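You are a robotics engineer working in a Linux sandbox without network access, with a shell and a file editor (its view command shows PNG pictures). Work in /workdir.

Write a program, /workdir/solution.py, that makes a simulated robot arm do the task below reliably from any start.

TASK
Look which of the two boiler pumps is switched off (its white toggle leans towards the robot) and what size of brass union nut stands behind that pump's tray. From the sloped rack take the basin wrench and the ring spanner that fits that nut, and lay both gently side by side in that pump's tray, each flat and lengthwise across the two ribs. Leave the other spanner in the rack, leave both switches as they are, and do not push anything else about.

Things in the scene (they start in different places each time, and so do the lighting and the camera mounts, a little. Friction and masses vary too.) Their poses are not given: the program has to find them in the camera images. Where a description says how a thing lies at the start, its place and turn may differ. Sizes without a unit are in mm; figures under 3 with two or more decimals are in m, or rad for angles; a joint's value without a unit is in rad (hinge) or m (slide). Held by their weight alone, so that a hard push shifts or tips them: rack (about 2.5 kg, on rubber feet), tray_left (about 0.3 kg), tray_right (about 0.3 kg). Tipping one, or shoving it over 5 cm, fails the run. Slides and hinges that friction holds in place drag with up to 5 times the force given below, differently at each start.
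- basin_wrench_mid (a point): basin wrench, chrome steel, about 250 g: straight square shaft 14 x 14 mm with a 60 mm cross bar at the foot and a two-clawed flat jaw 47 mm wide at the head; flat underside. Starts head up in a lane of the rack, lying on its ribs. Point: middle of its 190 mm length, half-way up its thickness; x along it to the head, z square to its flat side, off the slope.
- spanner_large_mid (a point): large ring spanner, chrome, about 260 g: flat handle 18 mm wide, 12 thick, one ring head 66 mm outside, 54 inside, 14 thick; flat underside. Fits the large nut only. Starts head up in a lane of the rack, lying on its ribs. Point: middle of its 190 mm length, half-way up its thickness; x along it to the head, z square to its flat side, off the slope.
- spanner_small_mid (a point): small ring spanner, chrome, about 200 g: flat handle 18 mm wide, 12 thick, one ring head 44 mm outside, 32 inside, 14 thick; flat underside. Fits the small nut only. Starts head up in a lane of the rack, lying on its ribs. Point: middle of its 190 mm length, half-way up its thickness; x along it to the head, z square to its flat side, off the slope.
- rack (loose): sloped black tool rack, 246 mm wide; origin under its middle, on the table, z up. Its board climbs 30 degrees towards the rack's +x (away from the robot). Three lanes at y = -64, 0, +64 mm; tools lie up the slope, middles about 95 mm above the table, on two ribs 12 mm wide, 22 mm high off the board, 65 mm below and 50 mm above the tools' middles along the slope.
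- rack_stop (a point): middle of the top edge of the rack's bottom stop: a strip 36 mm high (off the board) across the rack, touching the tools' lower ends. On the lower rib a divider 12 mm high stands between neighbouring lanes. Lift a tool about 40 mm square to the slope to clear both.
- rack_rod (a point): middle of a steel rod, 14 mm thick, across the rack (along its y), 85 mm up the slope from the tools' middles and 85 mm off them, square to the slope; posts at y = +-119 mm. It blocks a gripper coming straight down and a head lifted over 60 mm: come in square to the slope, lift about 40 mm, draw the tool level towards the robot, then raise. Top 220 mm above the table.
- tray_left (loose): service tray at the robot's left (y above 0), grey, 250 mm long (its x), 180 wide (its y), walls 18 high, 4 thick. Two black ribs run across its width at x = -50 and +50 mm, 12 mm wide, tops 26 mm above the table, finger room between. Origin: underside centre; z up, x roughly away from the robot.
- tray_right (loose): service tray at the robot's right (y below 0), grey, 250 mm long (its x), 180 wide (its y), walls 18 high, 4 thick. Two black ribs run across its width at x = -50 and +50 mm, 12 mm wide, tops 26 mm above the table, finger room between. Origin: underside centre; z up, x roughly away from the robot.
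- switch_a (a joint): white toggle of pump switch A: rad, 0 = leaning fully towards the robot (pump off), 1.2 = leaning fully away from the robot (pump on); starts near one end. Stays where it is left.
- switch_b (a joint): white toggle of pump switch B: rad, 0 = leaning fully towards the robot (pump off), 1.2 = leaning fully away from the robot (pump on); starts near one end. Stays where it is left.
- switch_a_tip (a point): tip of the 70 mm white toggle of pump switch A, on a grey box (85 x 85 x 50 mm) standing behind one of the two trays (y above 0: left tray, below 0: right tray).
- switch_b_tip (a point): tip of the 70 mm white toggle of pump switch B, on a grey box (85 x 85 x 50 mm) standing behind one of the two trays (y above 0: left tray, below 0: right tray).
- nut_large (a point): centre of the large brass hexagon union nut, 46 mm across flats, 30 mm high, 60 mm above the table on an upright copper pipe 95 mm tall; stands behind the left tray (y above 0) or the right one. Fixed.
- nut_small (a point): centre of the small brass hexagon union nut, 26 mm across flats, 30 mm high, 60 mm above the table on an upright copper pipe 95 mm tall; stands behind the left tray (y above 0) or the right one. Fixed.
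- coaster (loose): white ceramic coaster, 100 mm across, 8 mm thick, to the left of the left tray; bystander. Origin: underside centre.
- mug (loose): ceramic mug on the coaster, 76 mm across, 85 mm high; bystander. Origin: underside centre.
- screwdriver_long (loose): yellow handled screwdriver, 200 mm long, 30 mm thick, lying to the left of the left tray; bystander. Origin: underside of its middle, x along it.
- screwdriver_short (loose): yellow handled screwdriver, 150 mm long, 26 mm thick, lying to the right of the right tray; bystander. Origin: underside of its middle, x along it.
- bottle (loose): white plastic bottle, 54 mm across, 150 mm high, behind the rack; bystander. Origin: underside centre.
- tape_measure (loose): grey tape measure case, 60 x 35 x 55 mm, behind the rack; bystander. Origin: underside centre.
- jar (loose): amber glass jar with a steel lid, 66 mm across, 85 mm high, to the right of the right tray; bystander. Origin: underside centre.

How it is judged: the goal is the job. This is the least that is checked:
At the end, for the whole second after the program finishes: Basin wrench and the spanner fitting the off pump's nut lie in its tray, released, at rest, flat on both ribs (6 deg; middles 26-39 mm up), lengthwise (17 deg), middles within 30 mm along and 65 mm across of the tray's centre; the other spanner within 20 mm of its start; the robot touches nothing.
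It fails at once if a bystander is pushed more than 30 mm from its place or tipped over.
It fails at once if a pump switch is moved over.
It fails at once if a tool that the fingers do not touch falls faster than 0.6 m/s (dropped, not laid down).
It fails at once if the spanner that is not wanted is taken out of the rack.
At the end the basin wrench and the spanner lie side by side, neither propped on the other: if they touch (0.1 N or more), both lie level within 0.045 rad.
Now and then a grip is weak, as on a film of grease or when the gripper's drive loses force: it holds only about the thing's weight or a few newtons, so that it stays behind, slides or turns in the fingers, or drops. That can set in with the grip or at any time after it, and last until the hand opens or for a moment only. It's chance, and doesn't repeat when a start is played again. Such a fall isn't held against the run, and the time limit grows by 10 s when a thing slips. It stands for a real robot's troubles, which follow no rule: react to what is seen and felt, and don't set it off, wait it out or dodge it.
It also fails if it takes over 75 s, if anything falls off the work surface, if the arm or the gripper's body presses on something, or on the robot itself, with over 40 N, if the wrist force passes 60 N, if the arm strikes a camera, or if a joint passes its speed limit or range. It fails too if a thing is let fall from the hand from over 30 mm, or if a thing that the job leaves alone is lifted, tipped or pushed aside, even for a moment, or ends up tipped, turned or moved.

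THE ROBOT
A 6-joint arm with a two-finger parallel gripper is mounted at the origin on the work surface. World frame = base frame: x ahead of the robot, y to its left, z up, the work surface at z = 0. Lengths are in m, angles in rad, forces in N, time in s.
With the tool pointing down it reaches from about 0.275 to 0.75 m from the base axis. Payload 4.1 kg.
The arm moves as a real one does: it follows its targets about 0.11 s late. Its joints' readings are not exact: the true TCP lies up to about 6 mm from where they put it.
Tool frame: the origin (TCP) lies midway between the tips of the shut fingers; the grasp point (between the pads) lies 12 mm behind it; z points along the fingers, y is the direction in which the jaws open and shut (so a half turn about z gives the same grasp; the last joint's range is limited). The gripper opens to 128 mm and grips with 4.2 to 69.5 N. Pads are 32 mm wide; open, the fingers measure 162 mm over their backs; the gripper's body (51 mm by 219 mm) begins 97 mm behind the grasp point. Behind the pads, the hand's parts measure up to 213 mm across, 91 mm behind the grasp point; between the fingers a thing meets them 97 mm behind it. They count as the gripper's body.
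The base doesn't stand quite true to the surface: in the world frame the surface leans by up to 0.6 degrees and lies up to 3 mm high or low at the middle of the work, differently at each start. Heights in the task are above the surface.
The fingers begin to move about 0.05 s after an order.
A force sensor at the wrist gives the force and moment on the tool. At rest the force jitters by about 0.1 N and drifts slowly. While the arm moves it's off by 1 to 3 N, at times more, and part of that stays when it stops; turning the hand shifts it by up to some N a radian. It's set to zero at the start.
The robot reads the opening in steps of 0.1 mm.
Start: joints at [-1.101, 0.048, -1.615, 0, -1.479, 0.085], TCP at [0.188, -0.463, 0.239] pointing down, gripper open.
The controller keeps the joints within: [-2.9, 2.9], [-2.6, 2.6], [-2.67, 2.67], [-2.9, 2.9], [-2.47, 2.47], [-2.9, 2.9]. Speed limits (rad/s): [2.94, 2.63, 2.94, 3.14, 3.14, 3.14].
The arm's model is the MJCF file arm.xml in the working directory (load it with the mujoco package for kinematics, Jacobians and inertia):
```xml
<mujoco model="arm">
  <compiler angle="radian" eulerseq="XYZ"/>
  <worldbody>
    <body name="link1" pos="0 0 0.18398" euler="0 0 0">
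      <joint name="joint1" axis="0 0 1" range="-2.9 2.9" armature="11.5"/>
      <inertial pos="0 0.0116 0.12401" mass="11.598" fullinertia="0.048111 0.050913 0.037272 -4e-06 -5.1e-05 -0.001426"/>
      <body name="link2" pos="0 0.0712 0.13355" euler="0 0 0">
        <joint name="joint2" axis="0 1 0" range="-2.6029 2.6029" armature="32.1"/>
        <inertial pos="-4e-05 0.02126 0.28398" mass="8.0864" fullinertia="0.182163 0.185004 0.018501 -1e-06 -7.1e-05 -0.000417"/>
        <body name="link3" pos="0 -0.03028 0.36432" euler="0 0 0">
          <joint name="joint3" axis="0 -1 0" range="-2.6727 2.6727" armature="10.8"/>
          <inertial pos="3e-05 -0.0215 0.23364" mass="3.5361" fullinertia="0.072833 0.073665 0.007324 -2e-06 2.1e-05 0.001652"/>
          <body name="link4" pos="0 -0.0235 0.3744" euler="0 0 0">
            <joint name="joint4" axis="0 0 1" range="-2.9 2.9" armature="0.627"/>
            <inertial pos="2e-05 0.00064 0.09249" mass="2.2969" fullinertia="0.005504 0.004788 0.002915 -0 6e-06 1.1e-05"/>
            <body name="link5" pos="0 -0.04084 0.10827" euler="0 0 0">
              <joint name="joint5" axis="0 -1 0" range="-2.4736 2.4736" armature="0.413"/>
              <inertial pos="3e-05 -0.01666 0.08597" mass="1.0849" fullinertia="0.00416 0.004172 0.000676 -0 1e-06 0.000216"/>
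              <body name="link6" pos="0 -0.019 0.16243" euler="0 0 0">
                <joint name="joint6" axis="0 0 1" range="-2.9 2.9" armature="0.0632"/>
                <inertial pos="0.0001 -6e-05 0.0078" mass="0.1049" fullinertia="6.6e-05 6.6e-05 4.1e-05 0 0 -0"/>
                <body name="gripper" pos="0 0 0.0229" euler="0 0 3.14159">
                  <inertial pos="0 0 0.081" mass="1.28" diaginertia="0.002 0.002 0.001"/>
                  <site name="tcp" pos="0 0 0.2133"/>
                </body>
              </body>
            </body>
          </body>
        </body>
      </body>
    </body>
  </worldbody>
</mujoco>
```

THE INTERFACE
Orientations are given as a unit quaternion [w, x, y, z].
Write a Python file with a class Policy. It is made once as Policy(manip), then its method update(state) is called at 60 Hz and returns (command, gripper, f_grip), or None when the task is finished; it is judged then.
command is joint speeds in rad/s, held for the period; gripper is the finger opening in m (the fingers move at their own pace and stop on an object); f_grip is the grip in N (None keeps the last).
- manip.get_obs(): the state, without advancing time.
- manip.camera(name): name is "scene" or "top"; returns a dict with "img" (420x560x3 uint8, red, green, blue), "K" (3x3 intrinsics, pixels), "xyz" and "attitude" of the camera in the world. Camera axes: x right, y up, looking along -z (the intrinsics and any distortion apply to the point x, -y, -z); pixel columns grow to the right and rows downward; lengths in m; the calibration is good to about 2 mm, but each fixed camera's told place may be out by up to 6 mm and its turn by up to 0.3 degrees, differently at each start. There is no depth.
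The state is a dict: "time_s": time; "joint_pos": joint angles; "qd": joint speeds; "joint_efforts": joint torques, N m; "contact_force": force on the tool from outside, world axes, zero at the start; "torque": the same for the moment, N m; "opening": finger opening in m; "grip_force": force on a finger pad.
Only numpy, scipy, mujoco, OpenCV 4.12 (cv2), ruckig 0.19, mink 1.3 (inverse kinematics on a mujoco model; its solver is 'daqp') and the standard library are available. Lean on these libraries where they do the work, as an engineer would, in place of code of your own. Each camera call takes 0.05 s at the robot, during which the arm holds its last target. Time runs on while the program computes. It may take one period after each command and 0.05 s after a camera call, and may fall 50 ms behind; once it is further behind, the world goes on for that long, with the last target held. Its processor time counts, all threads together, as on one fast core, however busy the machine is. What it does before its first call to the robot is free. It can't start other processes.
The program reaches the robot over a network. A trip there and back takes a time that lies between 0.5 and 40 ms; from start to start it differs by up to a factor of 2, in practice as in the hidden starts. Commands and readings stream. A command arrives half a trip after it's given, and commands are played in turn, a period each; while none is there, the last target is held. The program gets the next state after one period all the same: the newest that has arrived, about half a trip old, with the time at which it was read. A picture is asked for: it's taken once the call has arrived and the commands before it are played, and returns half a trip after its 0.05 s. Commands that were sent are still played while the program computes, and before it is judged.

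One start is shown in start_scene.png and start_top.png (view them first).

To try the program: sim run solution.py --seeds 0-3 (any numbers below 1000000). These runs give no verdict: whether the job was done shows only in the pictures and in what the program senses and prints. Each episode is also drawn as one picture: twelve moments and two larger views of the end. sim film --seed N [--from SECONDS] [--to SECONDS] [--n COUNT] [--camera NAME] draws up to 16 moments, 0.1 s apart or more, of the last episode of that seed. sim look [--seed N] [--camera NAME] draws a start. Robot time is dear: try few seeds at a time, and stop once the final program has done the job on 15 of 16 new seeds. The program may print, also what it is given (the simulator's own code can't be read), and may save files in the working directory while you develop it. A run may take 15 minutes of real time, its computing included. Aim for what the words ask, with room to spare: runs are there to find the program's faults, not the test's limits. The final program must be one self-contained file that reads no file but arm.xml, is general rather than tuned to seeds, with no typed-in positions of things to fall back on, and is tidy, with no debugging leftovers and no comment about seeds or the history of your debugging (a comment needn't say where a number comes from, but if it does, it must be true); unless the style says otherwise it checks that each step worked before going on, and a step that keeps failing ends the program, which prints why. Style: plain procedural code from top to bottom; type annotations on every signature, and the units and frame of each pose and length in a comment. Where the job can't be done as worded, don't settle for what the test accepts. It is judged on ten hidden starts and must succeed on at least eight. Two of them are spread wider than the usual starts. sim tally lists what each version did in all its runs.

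View /workdir/start_scene.png

View /workdir/start_top.png

```bash
cd /workdir; ls -la; sim --help; sim run --help; sim look --help; sim film --help; nproc; python -V
```

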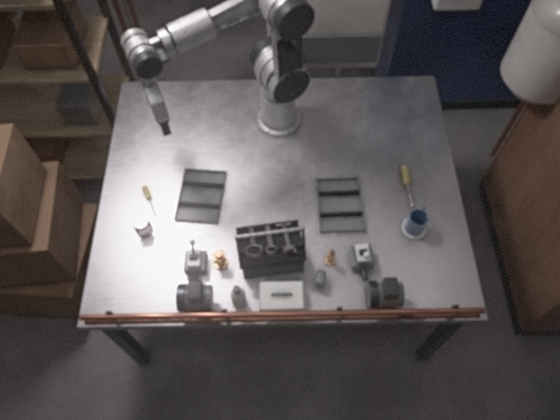

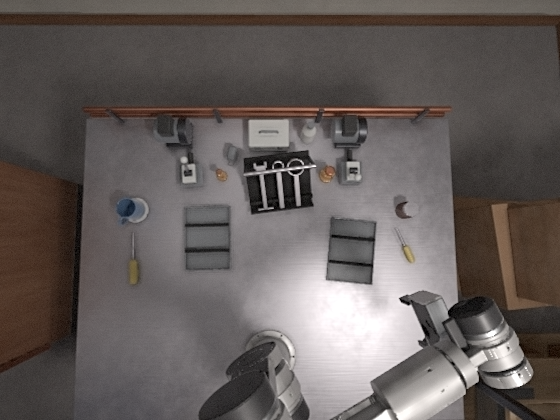

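```text
total 636
drwxr-xr-x  3 agent agent   4096 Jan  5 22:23 .
drwxr-xr-x 23 root  root    4096 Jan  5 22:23 ..
-rw-r--r--  1 agent agent   2093 Jan  1  1970 arm.xml
drwxr-xr-x  2 agent agent   4096 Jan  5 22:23 pics
-rw-r--r--  1 agent agent 308038 Jan  1  1970 start_scene.png
-rw-r--r--  1 agent agent 319717 Jan  1  1970 start_top.png
usage: sim [-h] {run,look,film,tally} ...

positional arguments:
  {run,look,film,tally}

options:
  -h, --help            show this help message and exit
usage: sim run [-h] [--seeds SEEDS] [--film] program

positional arguments:
  program

options:
  -h, --help     show this help message and exit
  --seeds SEEDS
  --film
usage: sim look [-h] [--seed SEED] [--camera CAMERA]

options:
  -h, --help       show this help message and exit
  --seed SEED
  --camera CAMERA
usage: sim film [-h] [--seed SEED] [--from START] [--to STOP] [--n N]
                [--camera CAMERA]

options:
  -h, --help       show this help message and exit
  --seed SEED
  --from START
  --to STOP
  --n N
  --camera CAMERA
4
Python 3.13.15
```

```bash
cd /workdir; mkdir -p data dev; cat > dev/cap.py <<'E'
import numpy as np, pickle, time, os, hashlib
class Policy:
    def __init__(s, manip):
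        s.m=manip
    def update(s, st):
        d={n:[s.m.camera(n) for i in range(6)] for n in ("top","scene")}
        d['st']=st
        h=hashlib.md5(np.asarray(d['top'][0]['xyz']).tobytes()).hexdigest()[:6]
        pickle.dump(d,open(f'/workdir/data/cap_{h}.pkl','wb'))
        print('saved',h, s.m.get_obs())
        for n in ("top","scene"): print({k:v for k,v in d[n][0].items() if k!='img'})
        return None
E
time sim run dev/cap.py --seeds 0-1; ls data pics; sim look --seed 2 --camera top; sim tally
```

```text
seed 0: ran (1.91 s)
  peaks (forces smoothed over 0.04 s; joint_speed as a share of its limit): {'wrist_N': 0.04, 'joint_speed': 0.0}
  printed:
    saved 21cafe {'time_s': 0.6083, 'joint_pos': array([-1.10109499e+00,  4.81926688e-02, -1.61451384e+00,  8.35081588e-05,
           -1.47894266e+00,  8.48994214e-02]), 'qd': array([ 6.57669972e-05, -7.85858550e-05,  6.97510786e-04, -5.91998697e-04,
           -3.08654769e-04, -1.90304573e-04]), 'joint_efforts': array([-1.15337839e-01, -3.67982632e+01,  3.22171701e+01, -1.38466411e+00,
            2.72899380e-02, -3.35810977e-03]), 'contact_force': array([0.13120354, 0.0791736 , 0.22910143]), 'torque': array([-0.00193169, -0.0029129 ,  0.00269024]), 'grip_force': 0.0, 'opening': 0.128478}
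    {'K': array([[321.3186502 ,   0.        , 273.1359577 ],
           [  0.        , 321.3186502 , 212.22373161],
           [  0.        ,   0.        ,   1.        ]]), 'xyz': array([ 0.43162352, -0.02053991,  1.27720975]), 'attitude': array([-0.70325198, -0.04204978,  0.03982535,  0.70857774])}
    {'K': array([[509.95182523,   0.        , 278.90957696],
           [  0.        , 509.95182523, 210.96746027],
           [  0.        ,   0.        ,   1.        ]]), 'xyz': array([ 1.50674081, -0.00836574,  1.84111333]), 'attitude': array([0.68008604, 0.18277494, 0.17673955, 0.68763321])}
seed 1: ran (1.92 s)
  peaks (forces smoothed over 0.04 s; joint_speed as a share of its limit): {'wrist_N': 0.04, 'joint_speed': 0.0}
  printed:
    saved 79dca6 {'time_s': 0.6167, 'joint_pos': array([-1.10110363e+00,  4.85756576e-02, -1.61560768e+00,  7.66996870e-05,
           -1.47894115e+00,  8.49010544e-02]), 'qd': array([ 1.29154224e-03, -4.53557936e-04, -3.03148186e-04,  9.15176674e-04,
            3.81571112e-05,  5.19996067e-04]), 'joint_efforts': array([ 2.29163698e-01, -3.27535985e+01,  3.02445795e+01, -1.35110926e+00,
            1.99493507e-02, -1.01502953e-02]), 'contact_force': array([ 0.00048789, -0.07778563,  0.12226305]), 'torque': array([-0.00410364, -0.0019232 ,  0.00621528]), 'grip_force': 0.0, 'opening': 0.128478}
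    {'K': array([[321.3186502 ,   0.        , 273.1359577 ],
           [  0.        , 321.3186502 , 212.22373161],
           [  0.        ,   0.        ,   1.        ]]), 'xyz': array([ 0.42463365, -0.0021477 ,  1.29663965]), 'attitude': array([-0.69872496, -0.04182938,  0.04087849,  0.71299557])}
    {'K': array([[509.95182523,   0.        , 278.90957696],
           [  0.        , 509.95182523, 210.96746027],
           [  0.        ,   0.        ,   1.        ]]), 'xyz': array([ 1.52408155, -0.01854818,  1.79213676]), 'attitude': array([0.68913699, 0.1883682 , 0.18080736, 0.67595586])}
2 run
data:
cap_21cafe.pkl
cap_79dca6.pkl

pics:
picture: /workdir/pics/look_1.png
version 1, dev/cap.py: 2 runs, on seeds 0-1; peak wrist force 0 N, highest fall 0 mm, largest shift of a thing to be left alone 0 mm
The program as it stands hasn't run.

real	0m4.297s
user	0m0.014s
sys	0m0.014s
```

```bash
cd /workdir; sim run dev/cap.py --seeds 2-23 | grep -E "^seed|saved" | awk '/^seed/{s=$2} /saved/{gsub(":","",s); print s,$2}' > data/map.txt; echo "0 21cafe
1 79dca6" >> data/map.txt; while read s h; do mv data/cap_$h.pkl data/s$s.pkl; done < data/map.txt
cat > dev/v.py <<'E'
import pickle,cv2,numpy as np,sys
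d=pickle.load(open(f'data/s{sys.argv[1]}.pkl','rb'))
o=[]
for n,(x,y) in (('top',(150,125)),('scene',(155,155))):
    a=np.array([c['img'] for c in d[n]],float); print(a.std(0).mean())
    im=a.mean(0)[y:y+165,x:x+250]
    o.append(cv2.resize(im,None,fx=5,fy=5,interpolation=cv2.INTER_CUBIC))
cv2.imwrite('pics/v.png',np.vstack(o)[:,:,::-1].clip(0,255).astype('u1'))
E
python dev/v.py 0
```

View /workdir/pics/v.png

```text
2.1722490647470187
1.8338745460252446
```

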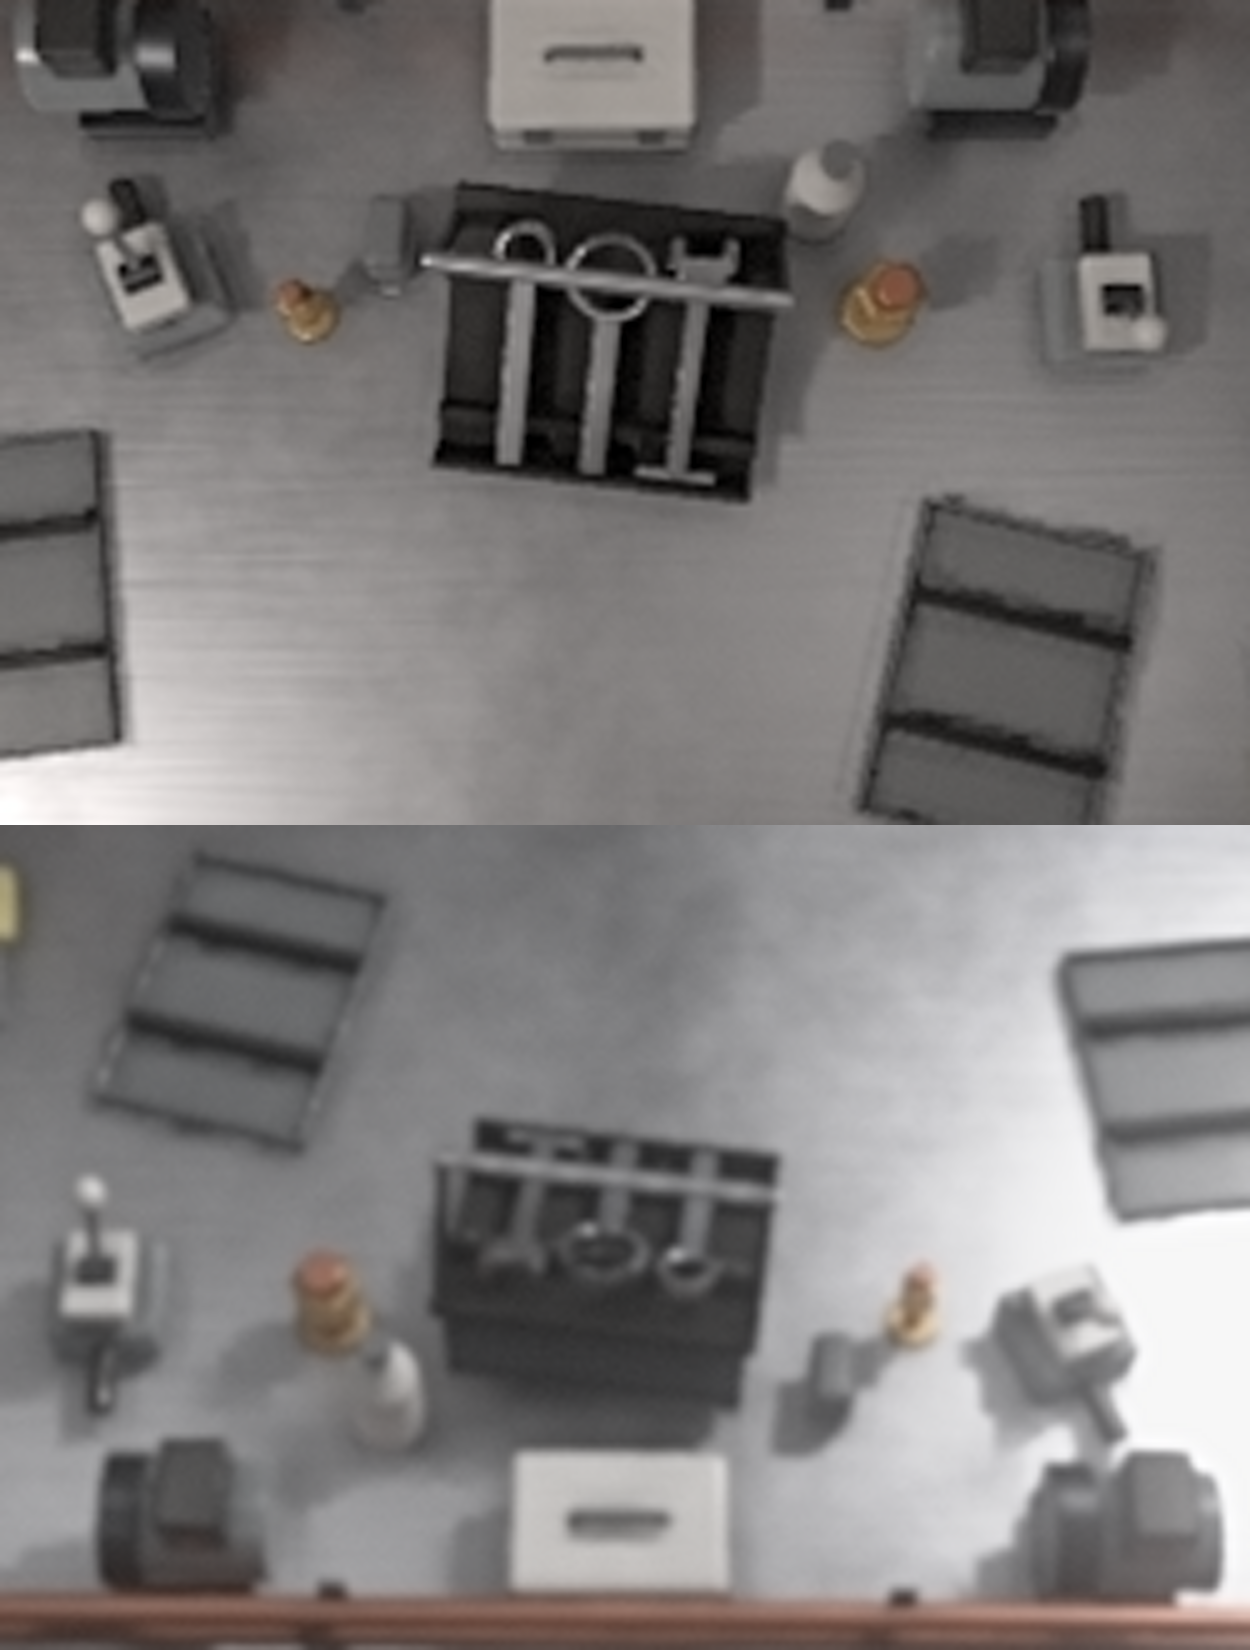

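```bash
cd /workdir; cat > dev/u.py <<'E'
import pickle,cv2,numpy as np,sys
from scipy.spatial.transform import Rotation as Ro
def load(s):
    d=pickle.load(open(f'/workdir/data/s{s}.pkl','rb')); o={}
    for n in ('top','scene'):
        c=dict(d[n][0]); c['img']=np.mean([k['img'] for k in d[n]],0).astype('f4'); c['R']=Ro.from_quat(c['attitude'],scalar_first=True).as_matrix(); o[n]=c
    return o
def proj(c,P):
    p=(np.asarray(P)-c['xyz'])@c['R']*[1,-1,-1]; p=p@c['K'].T; return p[...,:2]/p[...,2:]
def ortho(c,z,x0,x1,y0,y1,r):
    X,Y=np.meshgrid(np.arange(x1,x0,-r),np.arange(y1,y0,-r),indexing='ij')
    uv=proj(c,np.stack([X,Y,X*0+z],-1)).astype('f4')
    return cv2.remap(c['img'],uv[...,0],uv[...,1],cv2.INTER_CUBIC)
def save(ims,n,f='v'):
    while len(ims)%n: ims.append(ims[0]*0)
    cv2.imwrite(f'/workdir/pics/{f}.png',np.vstack([np.hstack(ims[i:i+n]) for i in range(0,len(ims),n)])[:,:,::-1].clip(0,255).astype('u1'))
E
cd dev; python -c "
from u import *
save([ortho(load(s)['top'],.05,.15,.9,-.6,.6,.0025) for s in range(24)],4)
save([ortho(load(s)['scene'],.05,.15,.9,-.6,.6,.0025) for s in range(24)],4,'w')"
```

View /workdir/pics/v.png

View /workdir/pics/w.png

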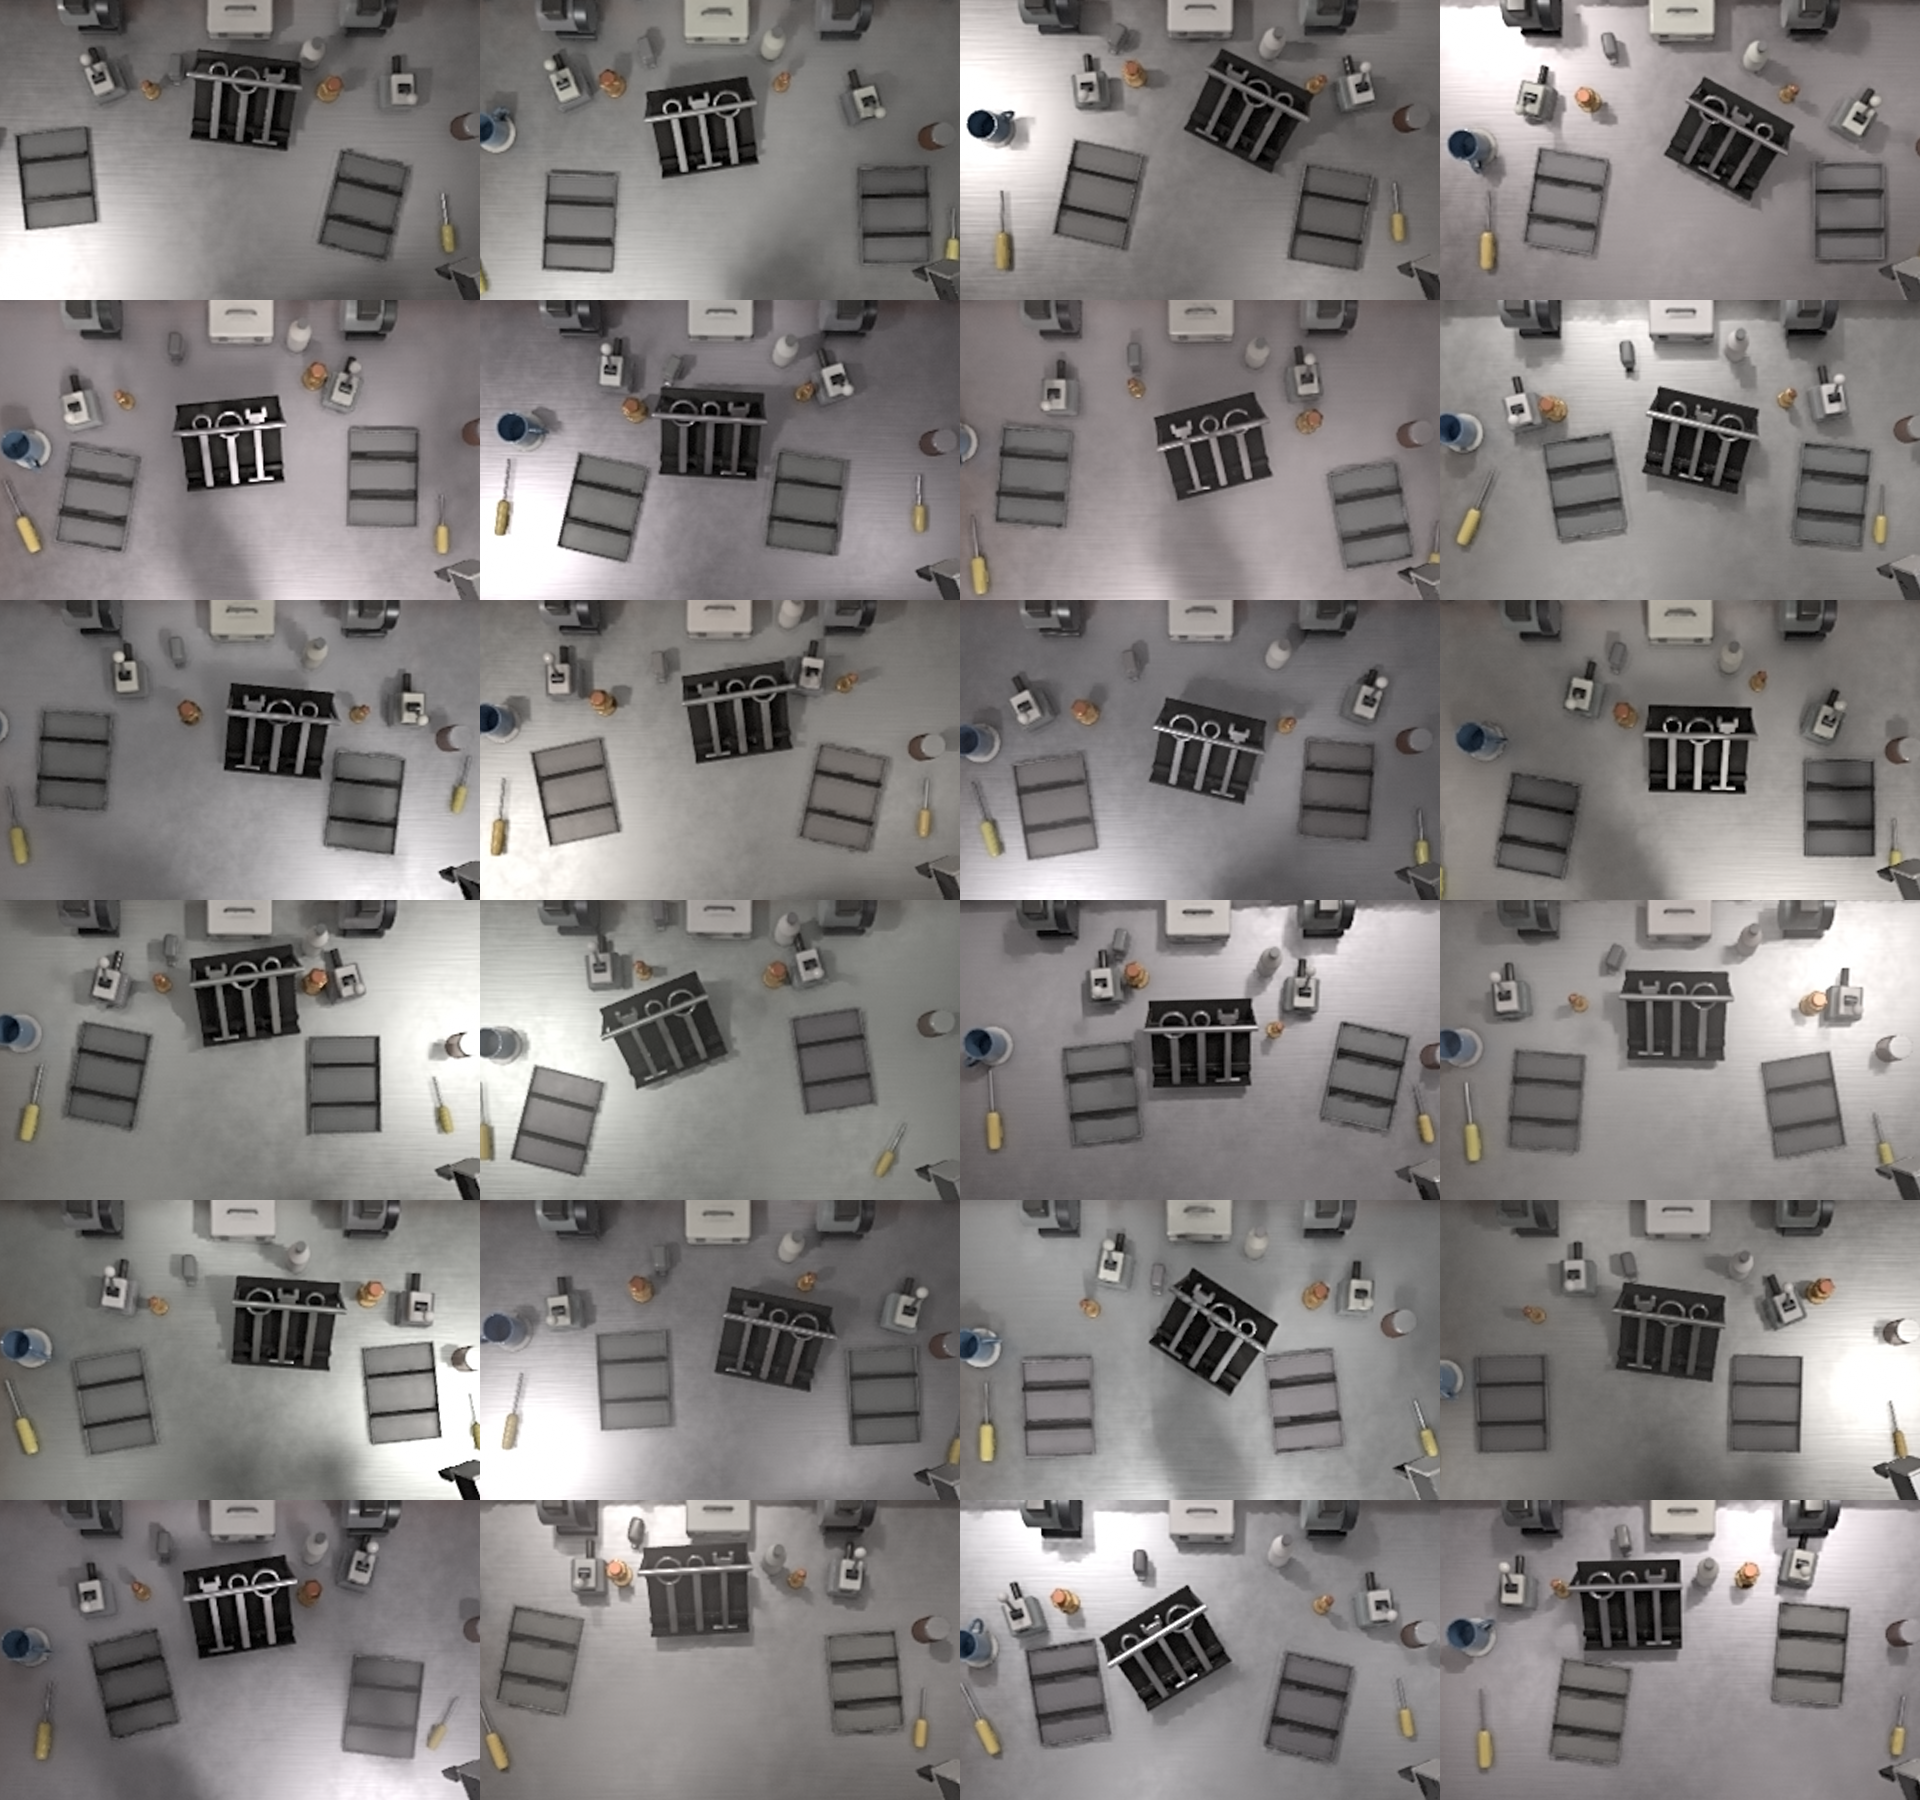

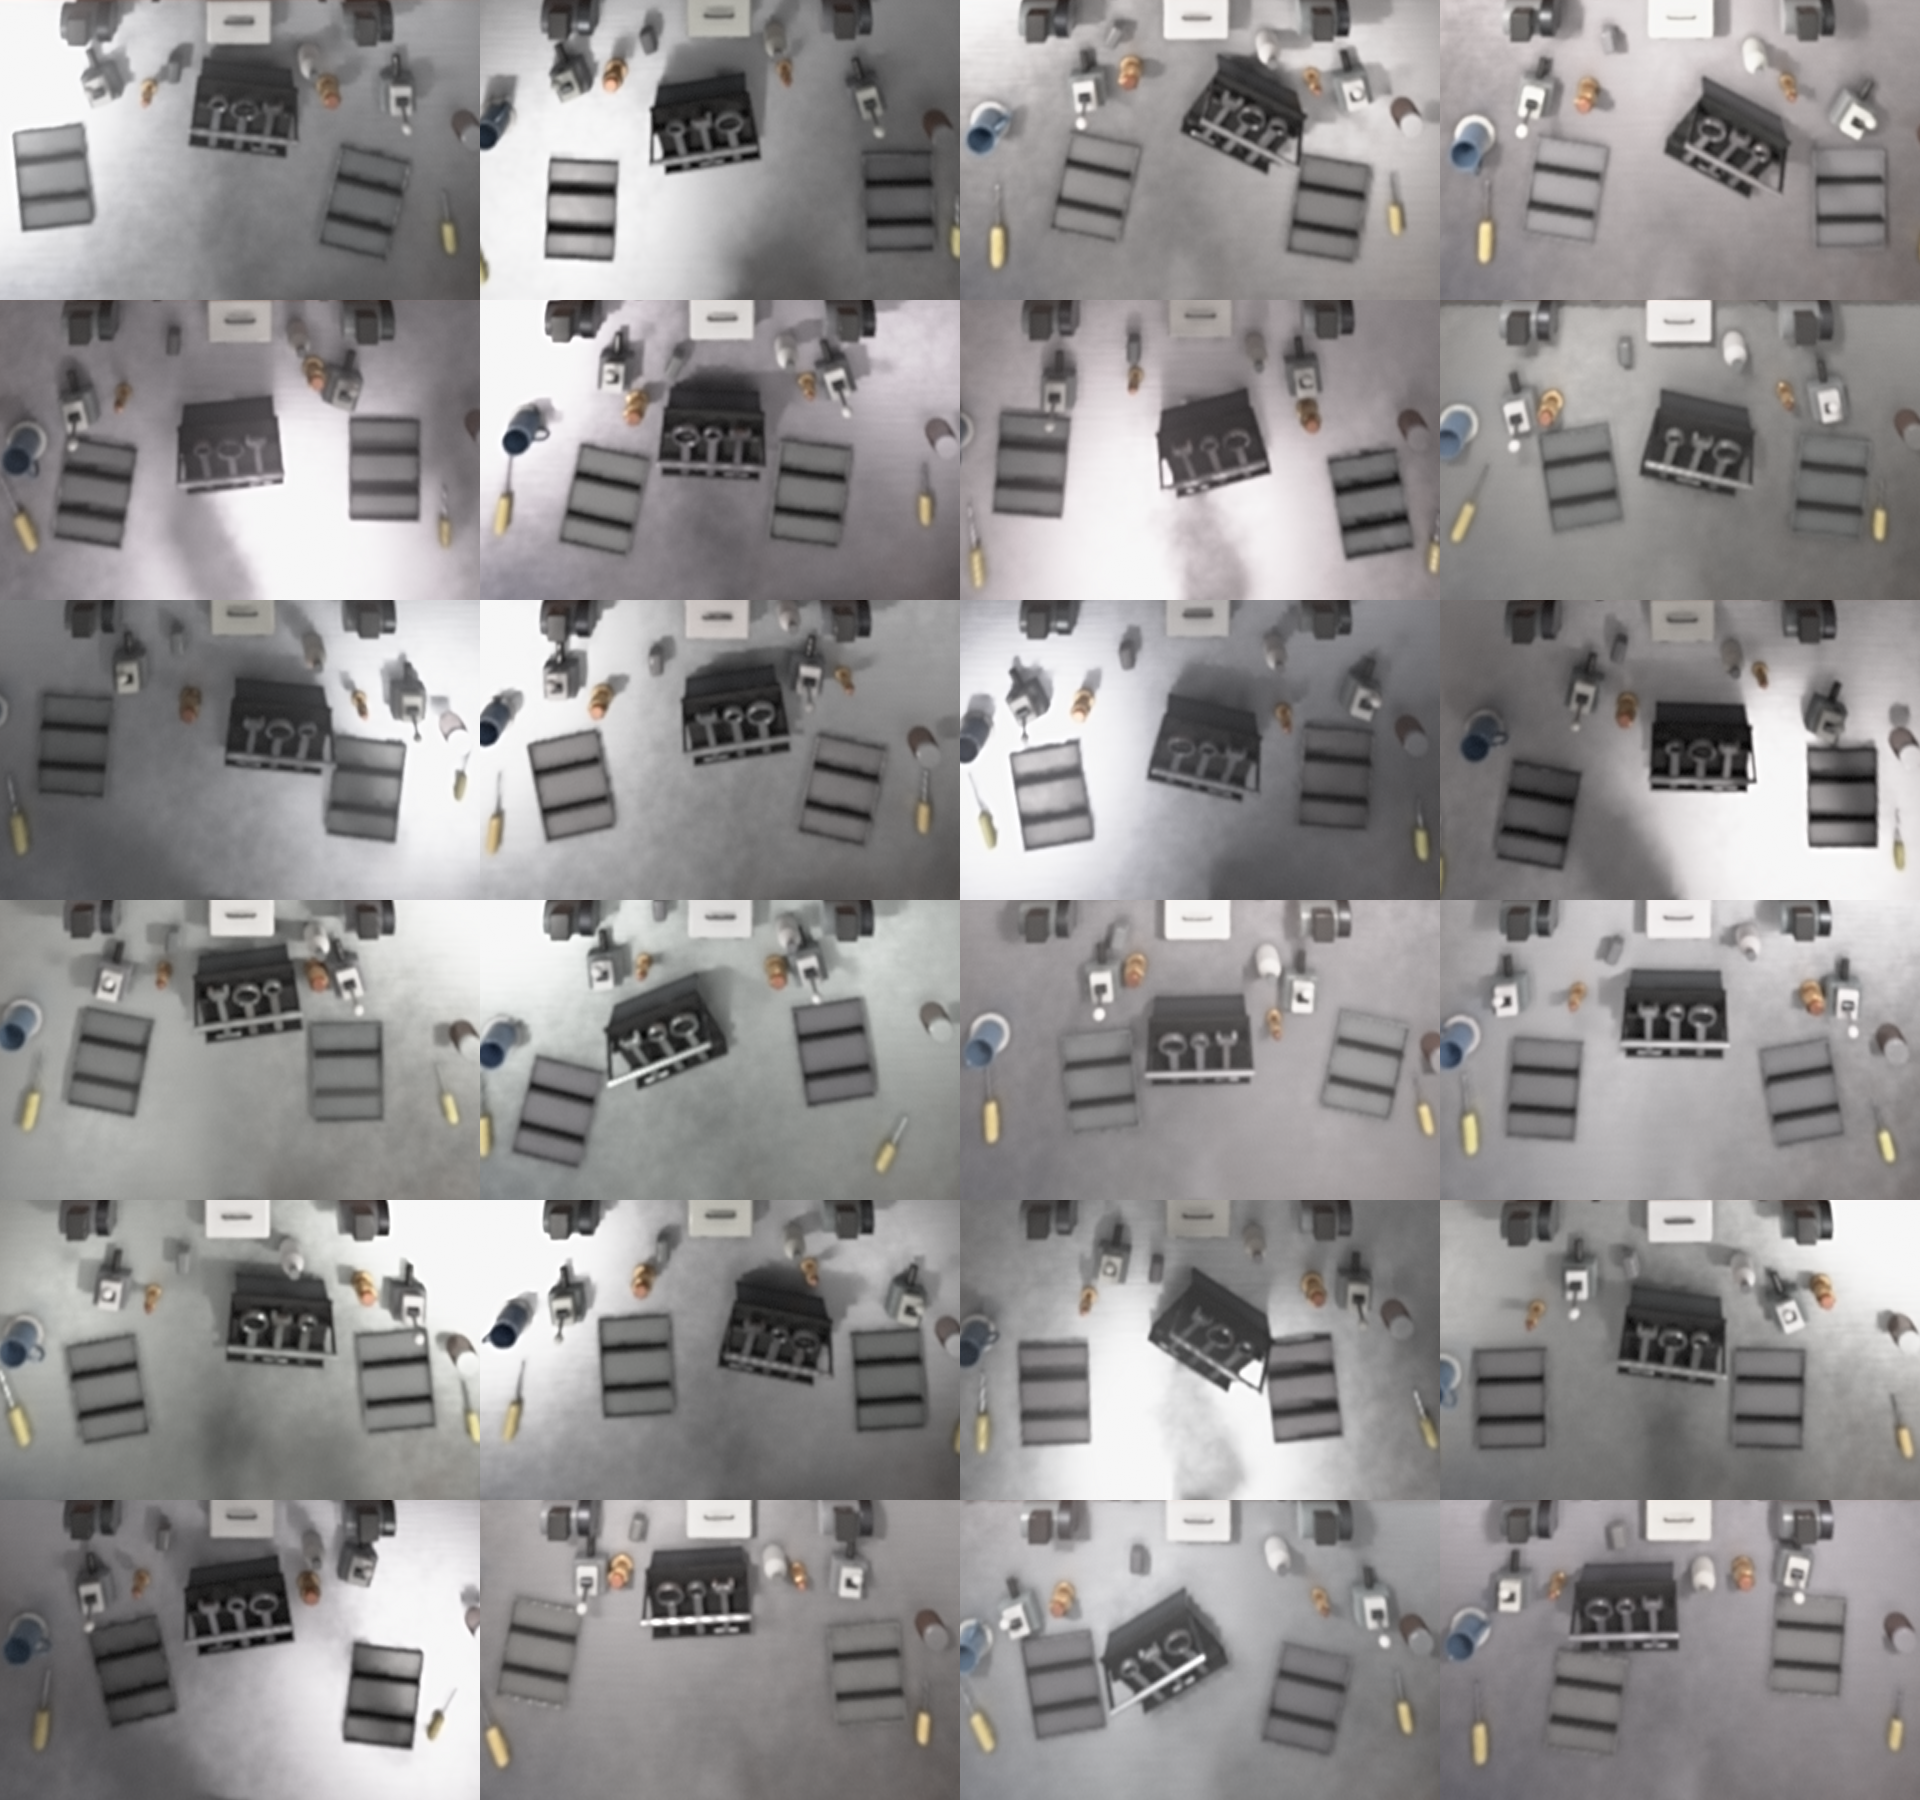

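```bash
cd /workdir/dev; python -c "
from u import *
L={0:[(100,80),(403,88)],1:[(85,85),(383,103)],2:[(128,88),(398,88)],3:[(93,100),(418,118)],15:[(65,97),(408,100)],21:[(105,75),(372,75)]}
ims=[]
for s,pp in L.items():
  c=load(s)
  for u,v in pp:
    x=.9-v*.0025;y=.6-u*.0025
    for n in c: ims.append(ortho(c[n],.055,x-.11,x+.11,y-.075,y+.075,.0005)[:440,:300])
save(ims,6)
ims=[]
for s,x,y in((4,.54,.025),(11,.52,-.045),(21,.66,.055)):
  c=load(s)
  for n in c: ims.append(ortho(c[n],.095,x-.16,x+.2,y-.16,y+.16,.0006)[:600,:533]*1.3)
save(ims[::2]+ims[1::2],3,'w')"
```

View /workdir/pics/v.png

View /workdir/pics/w.png

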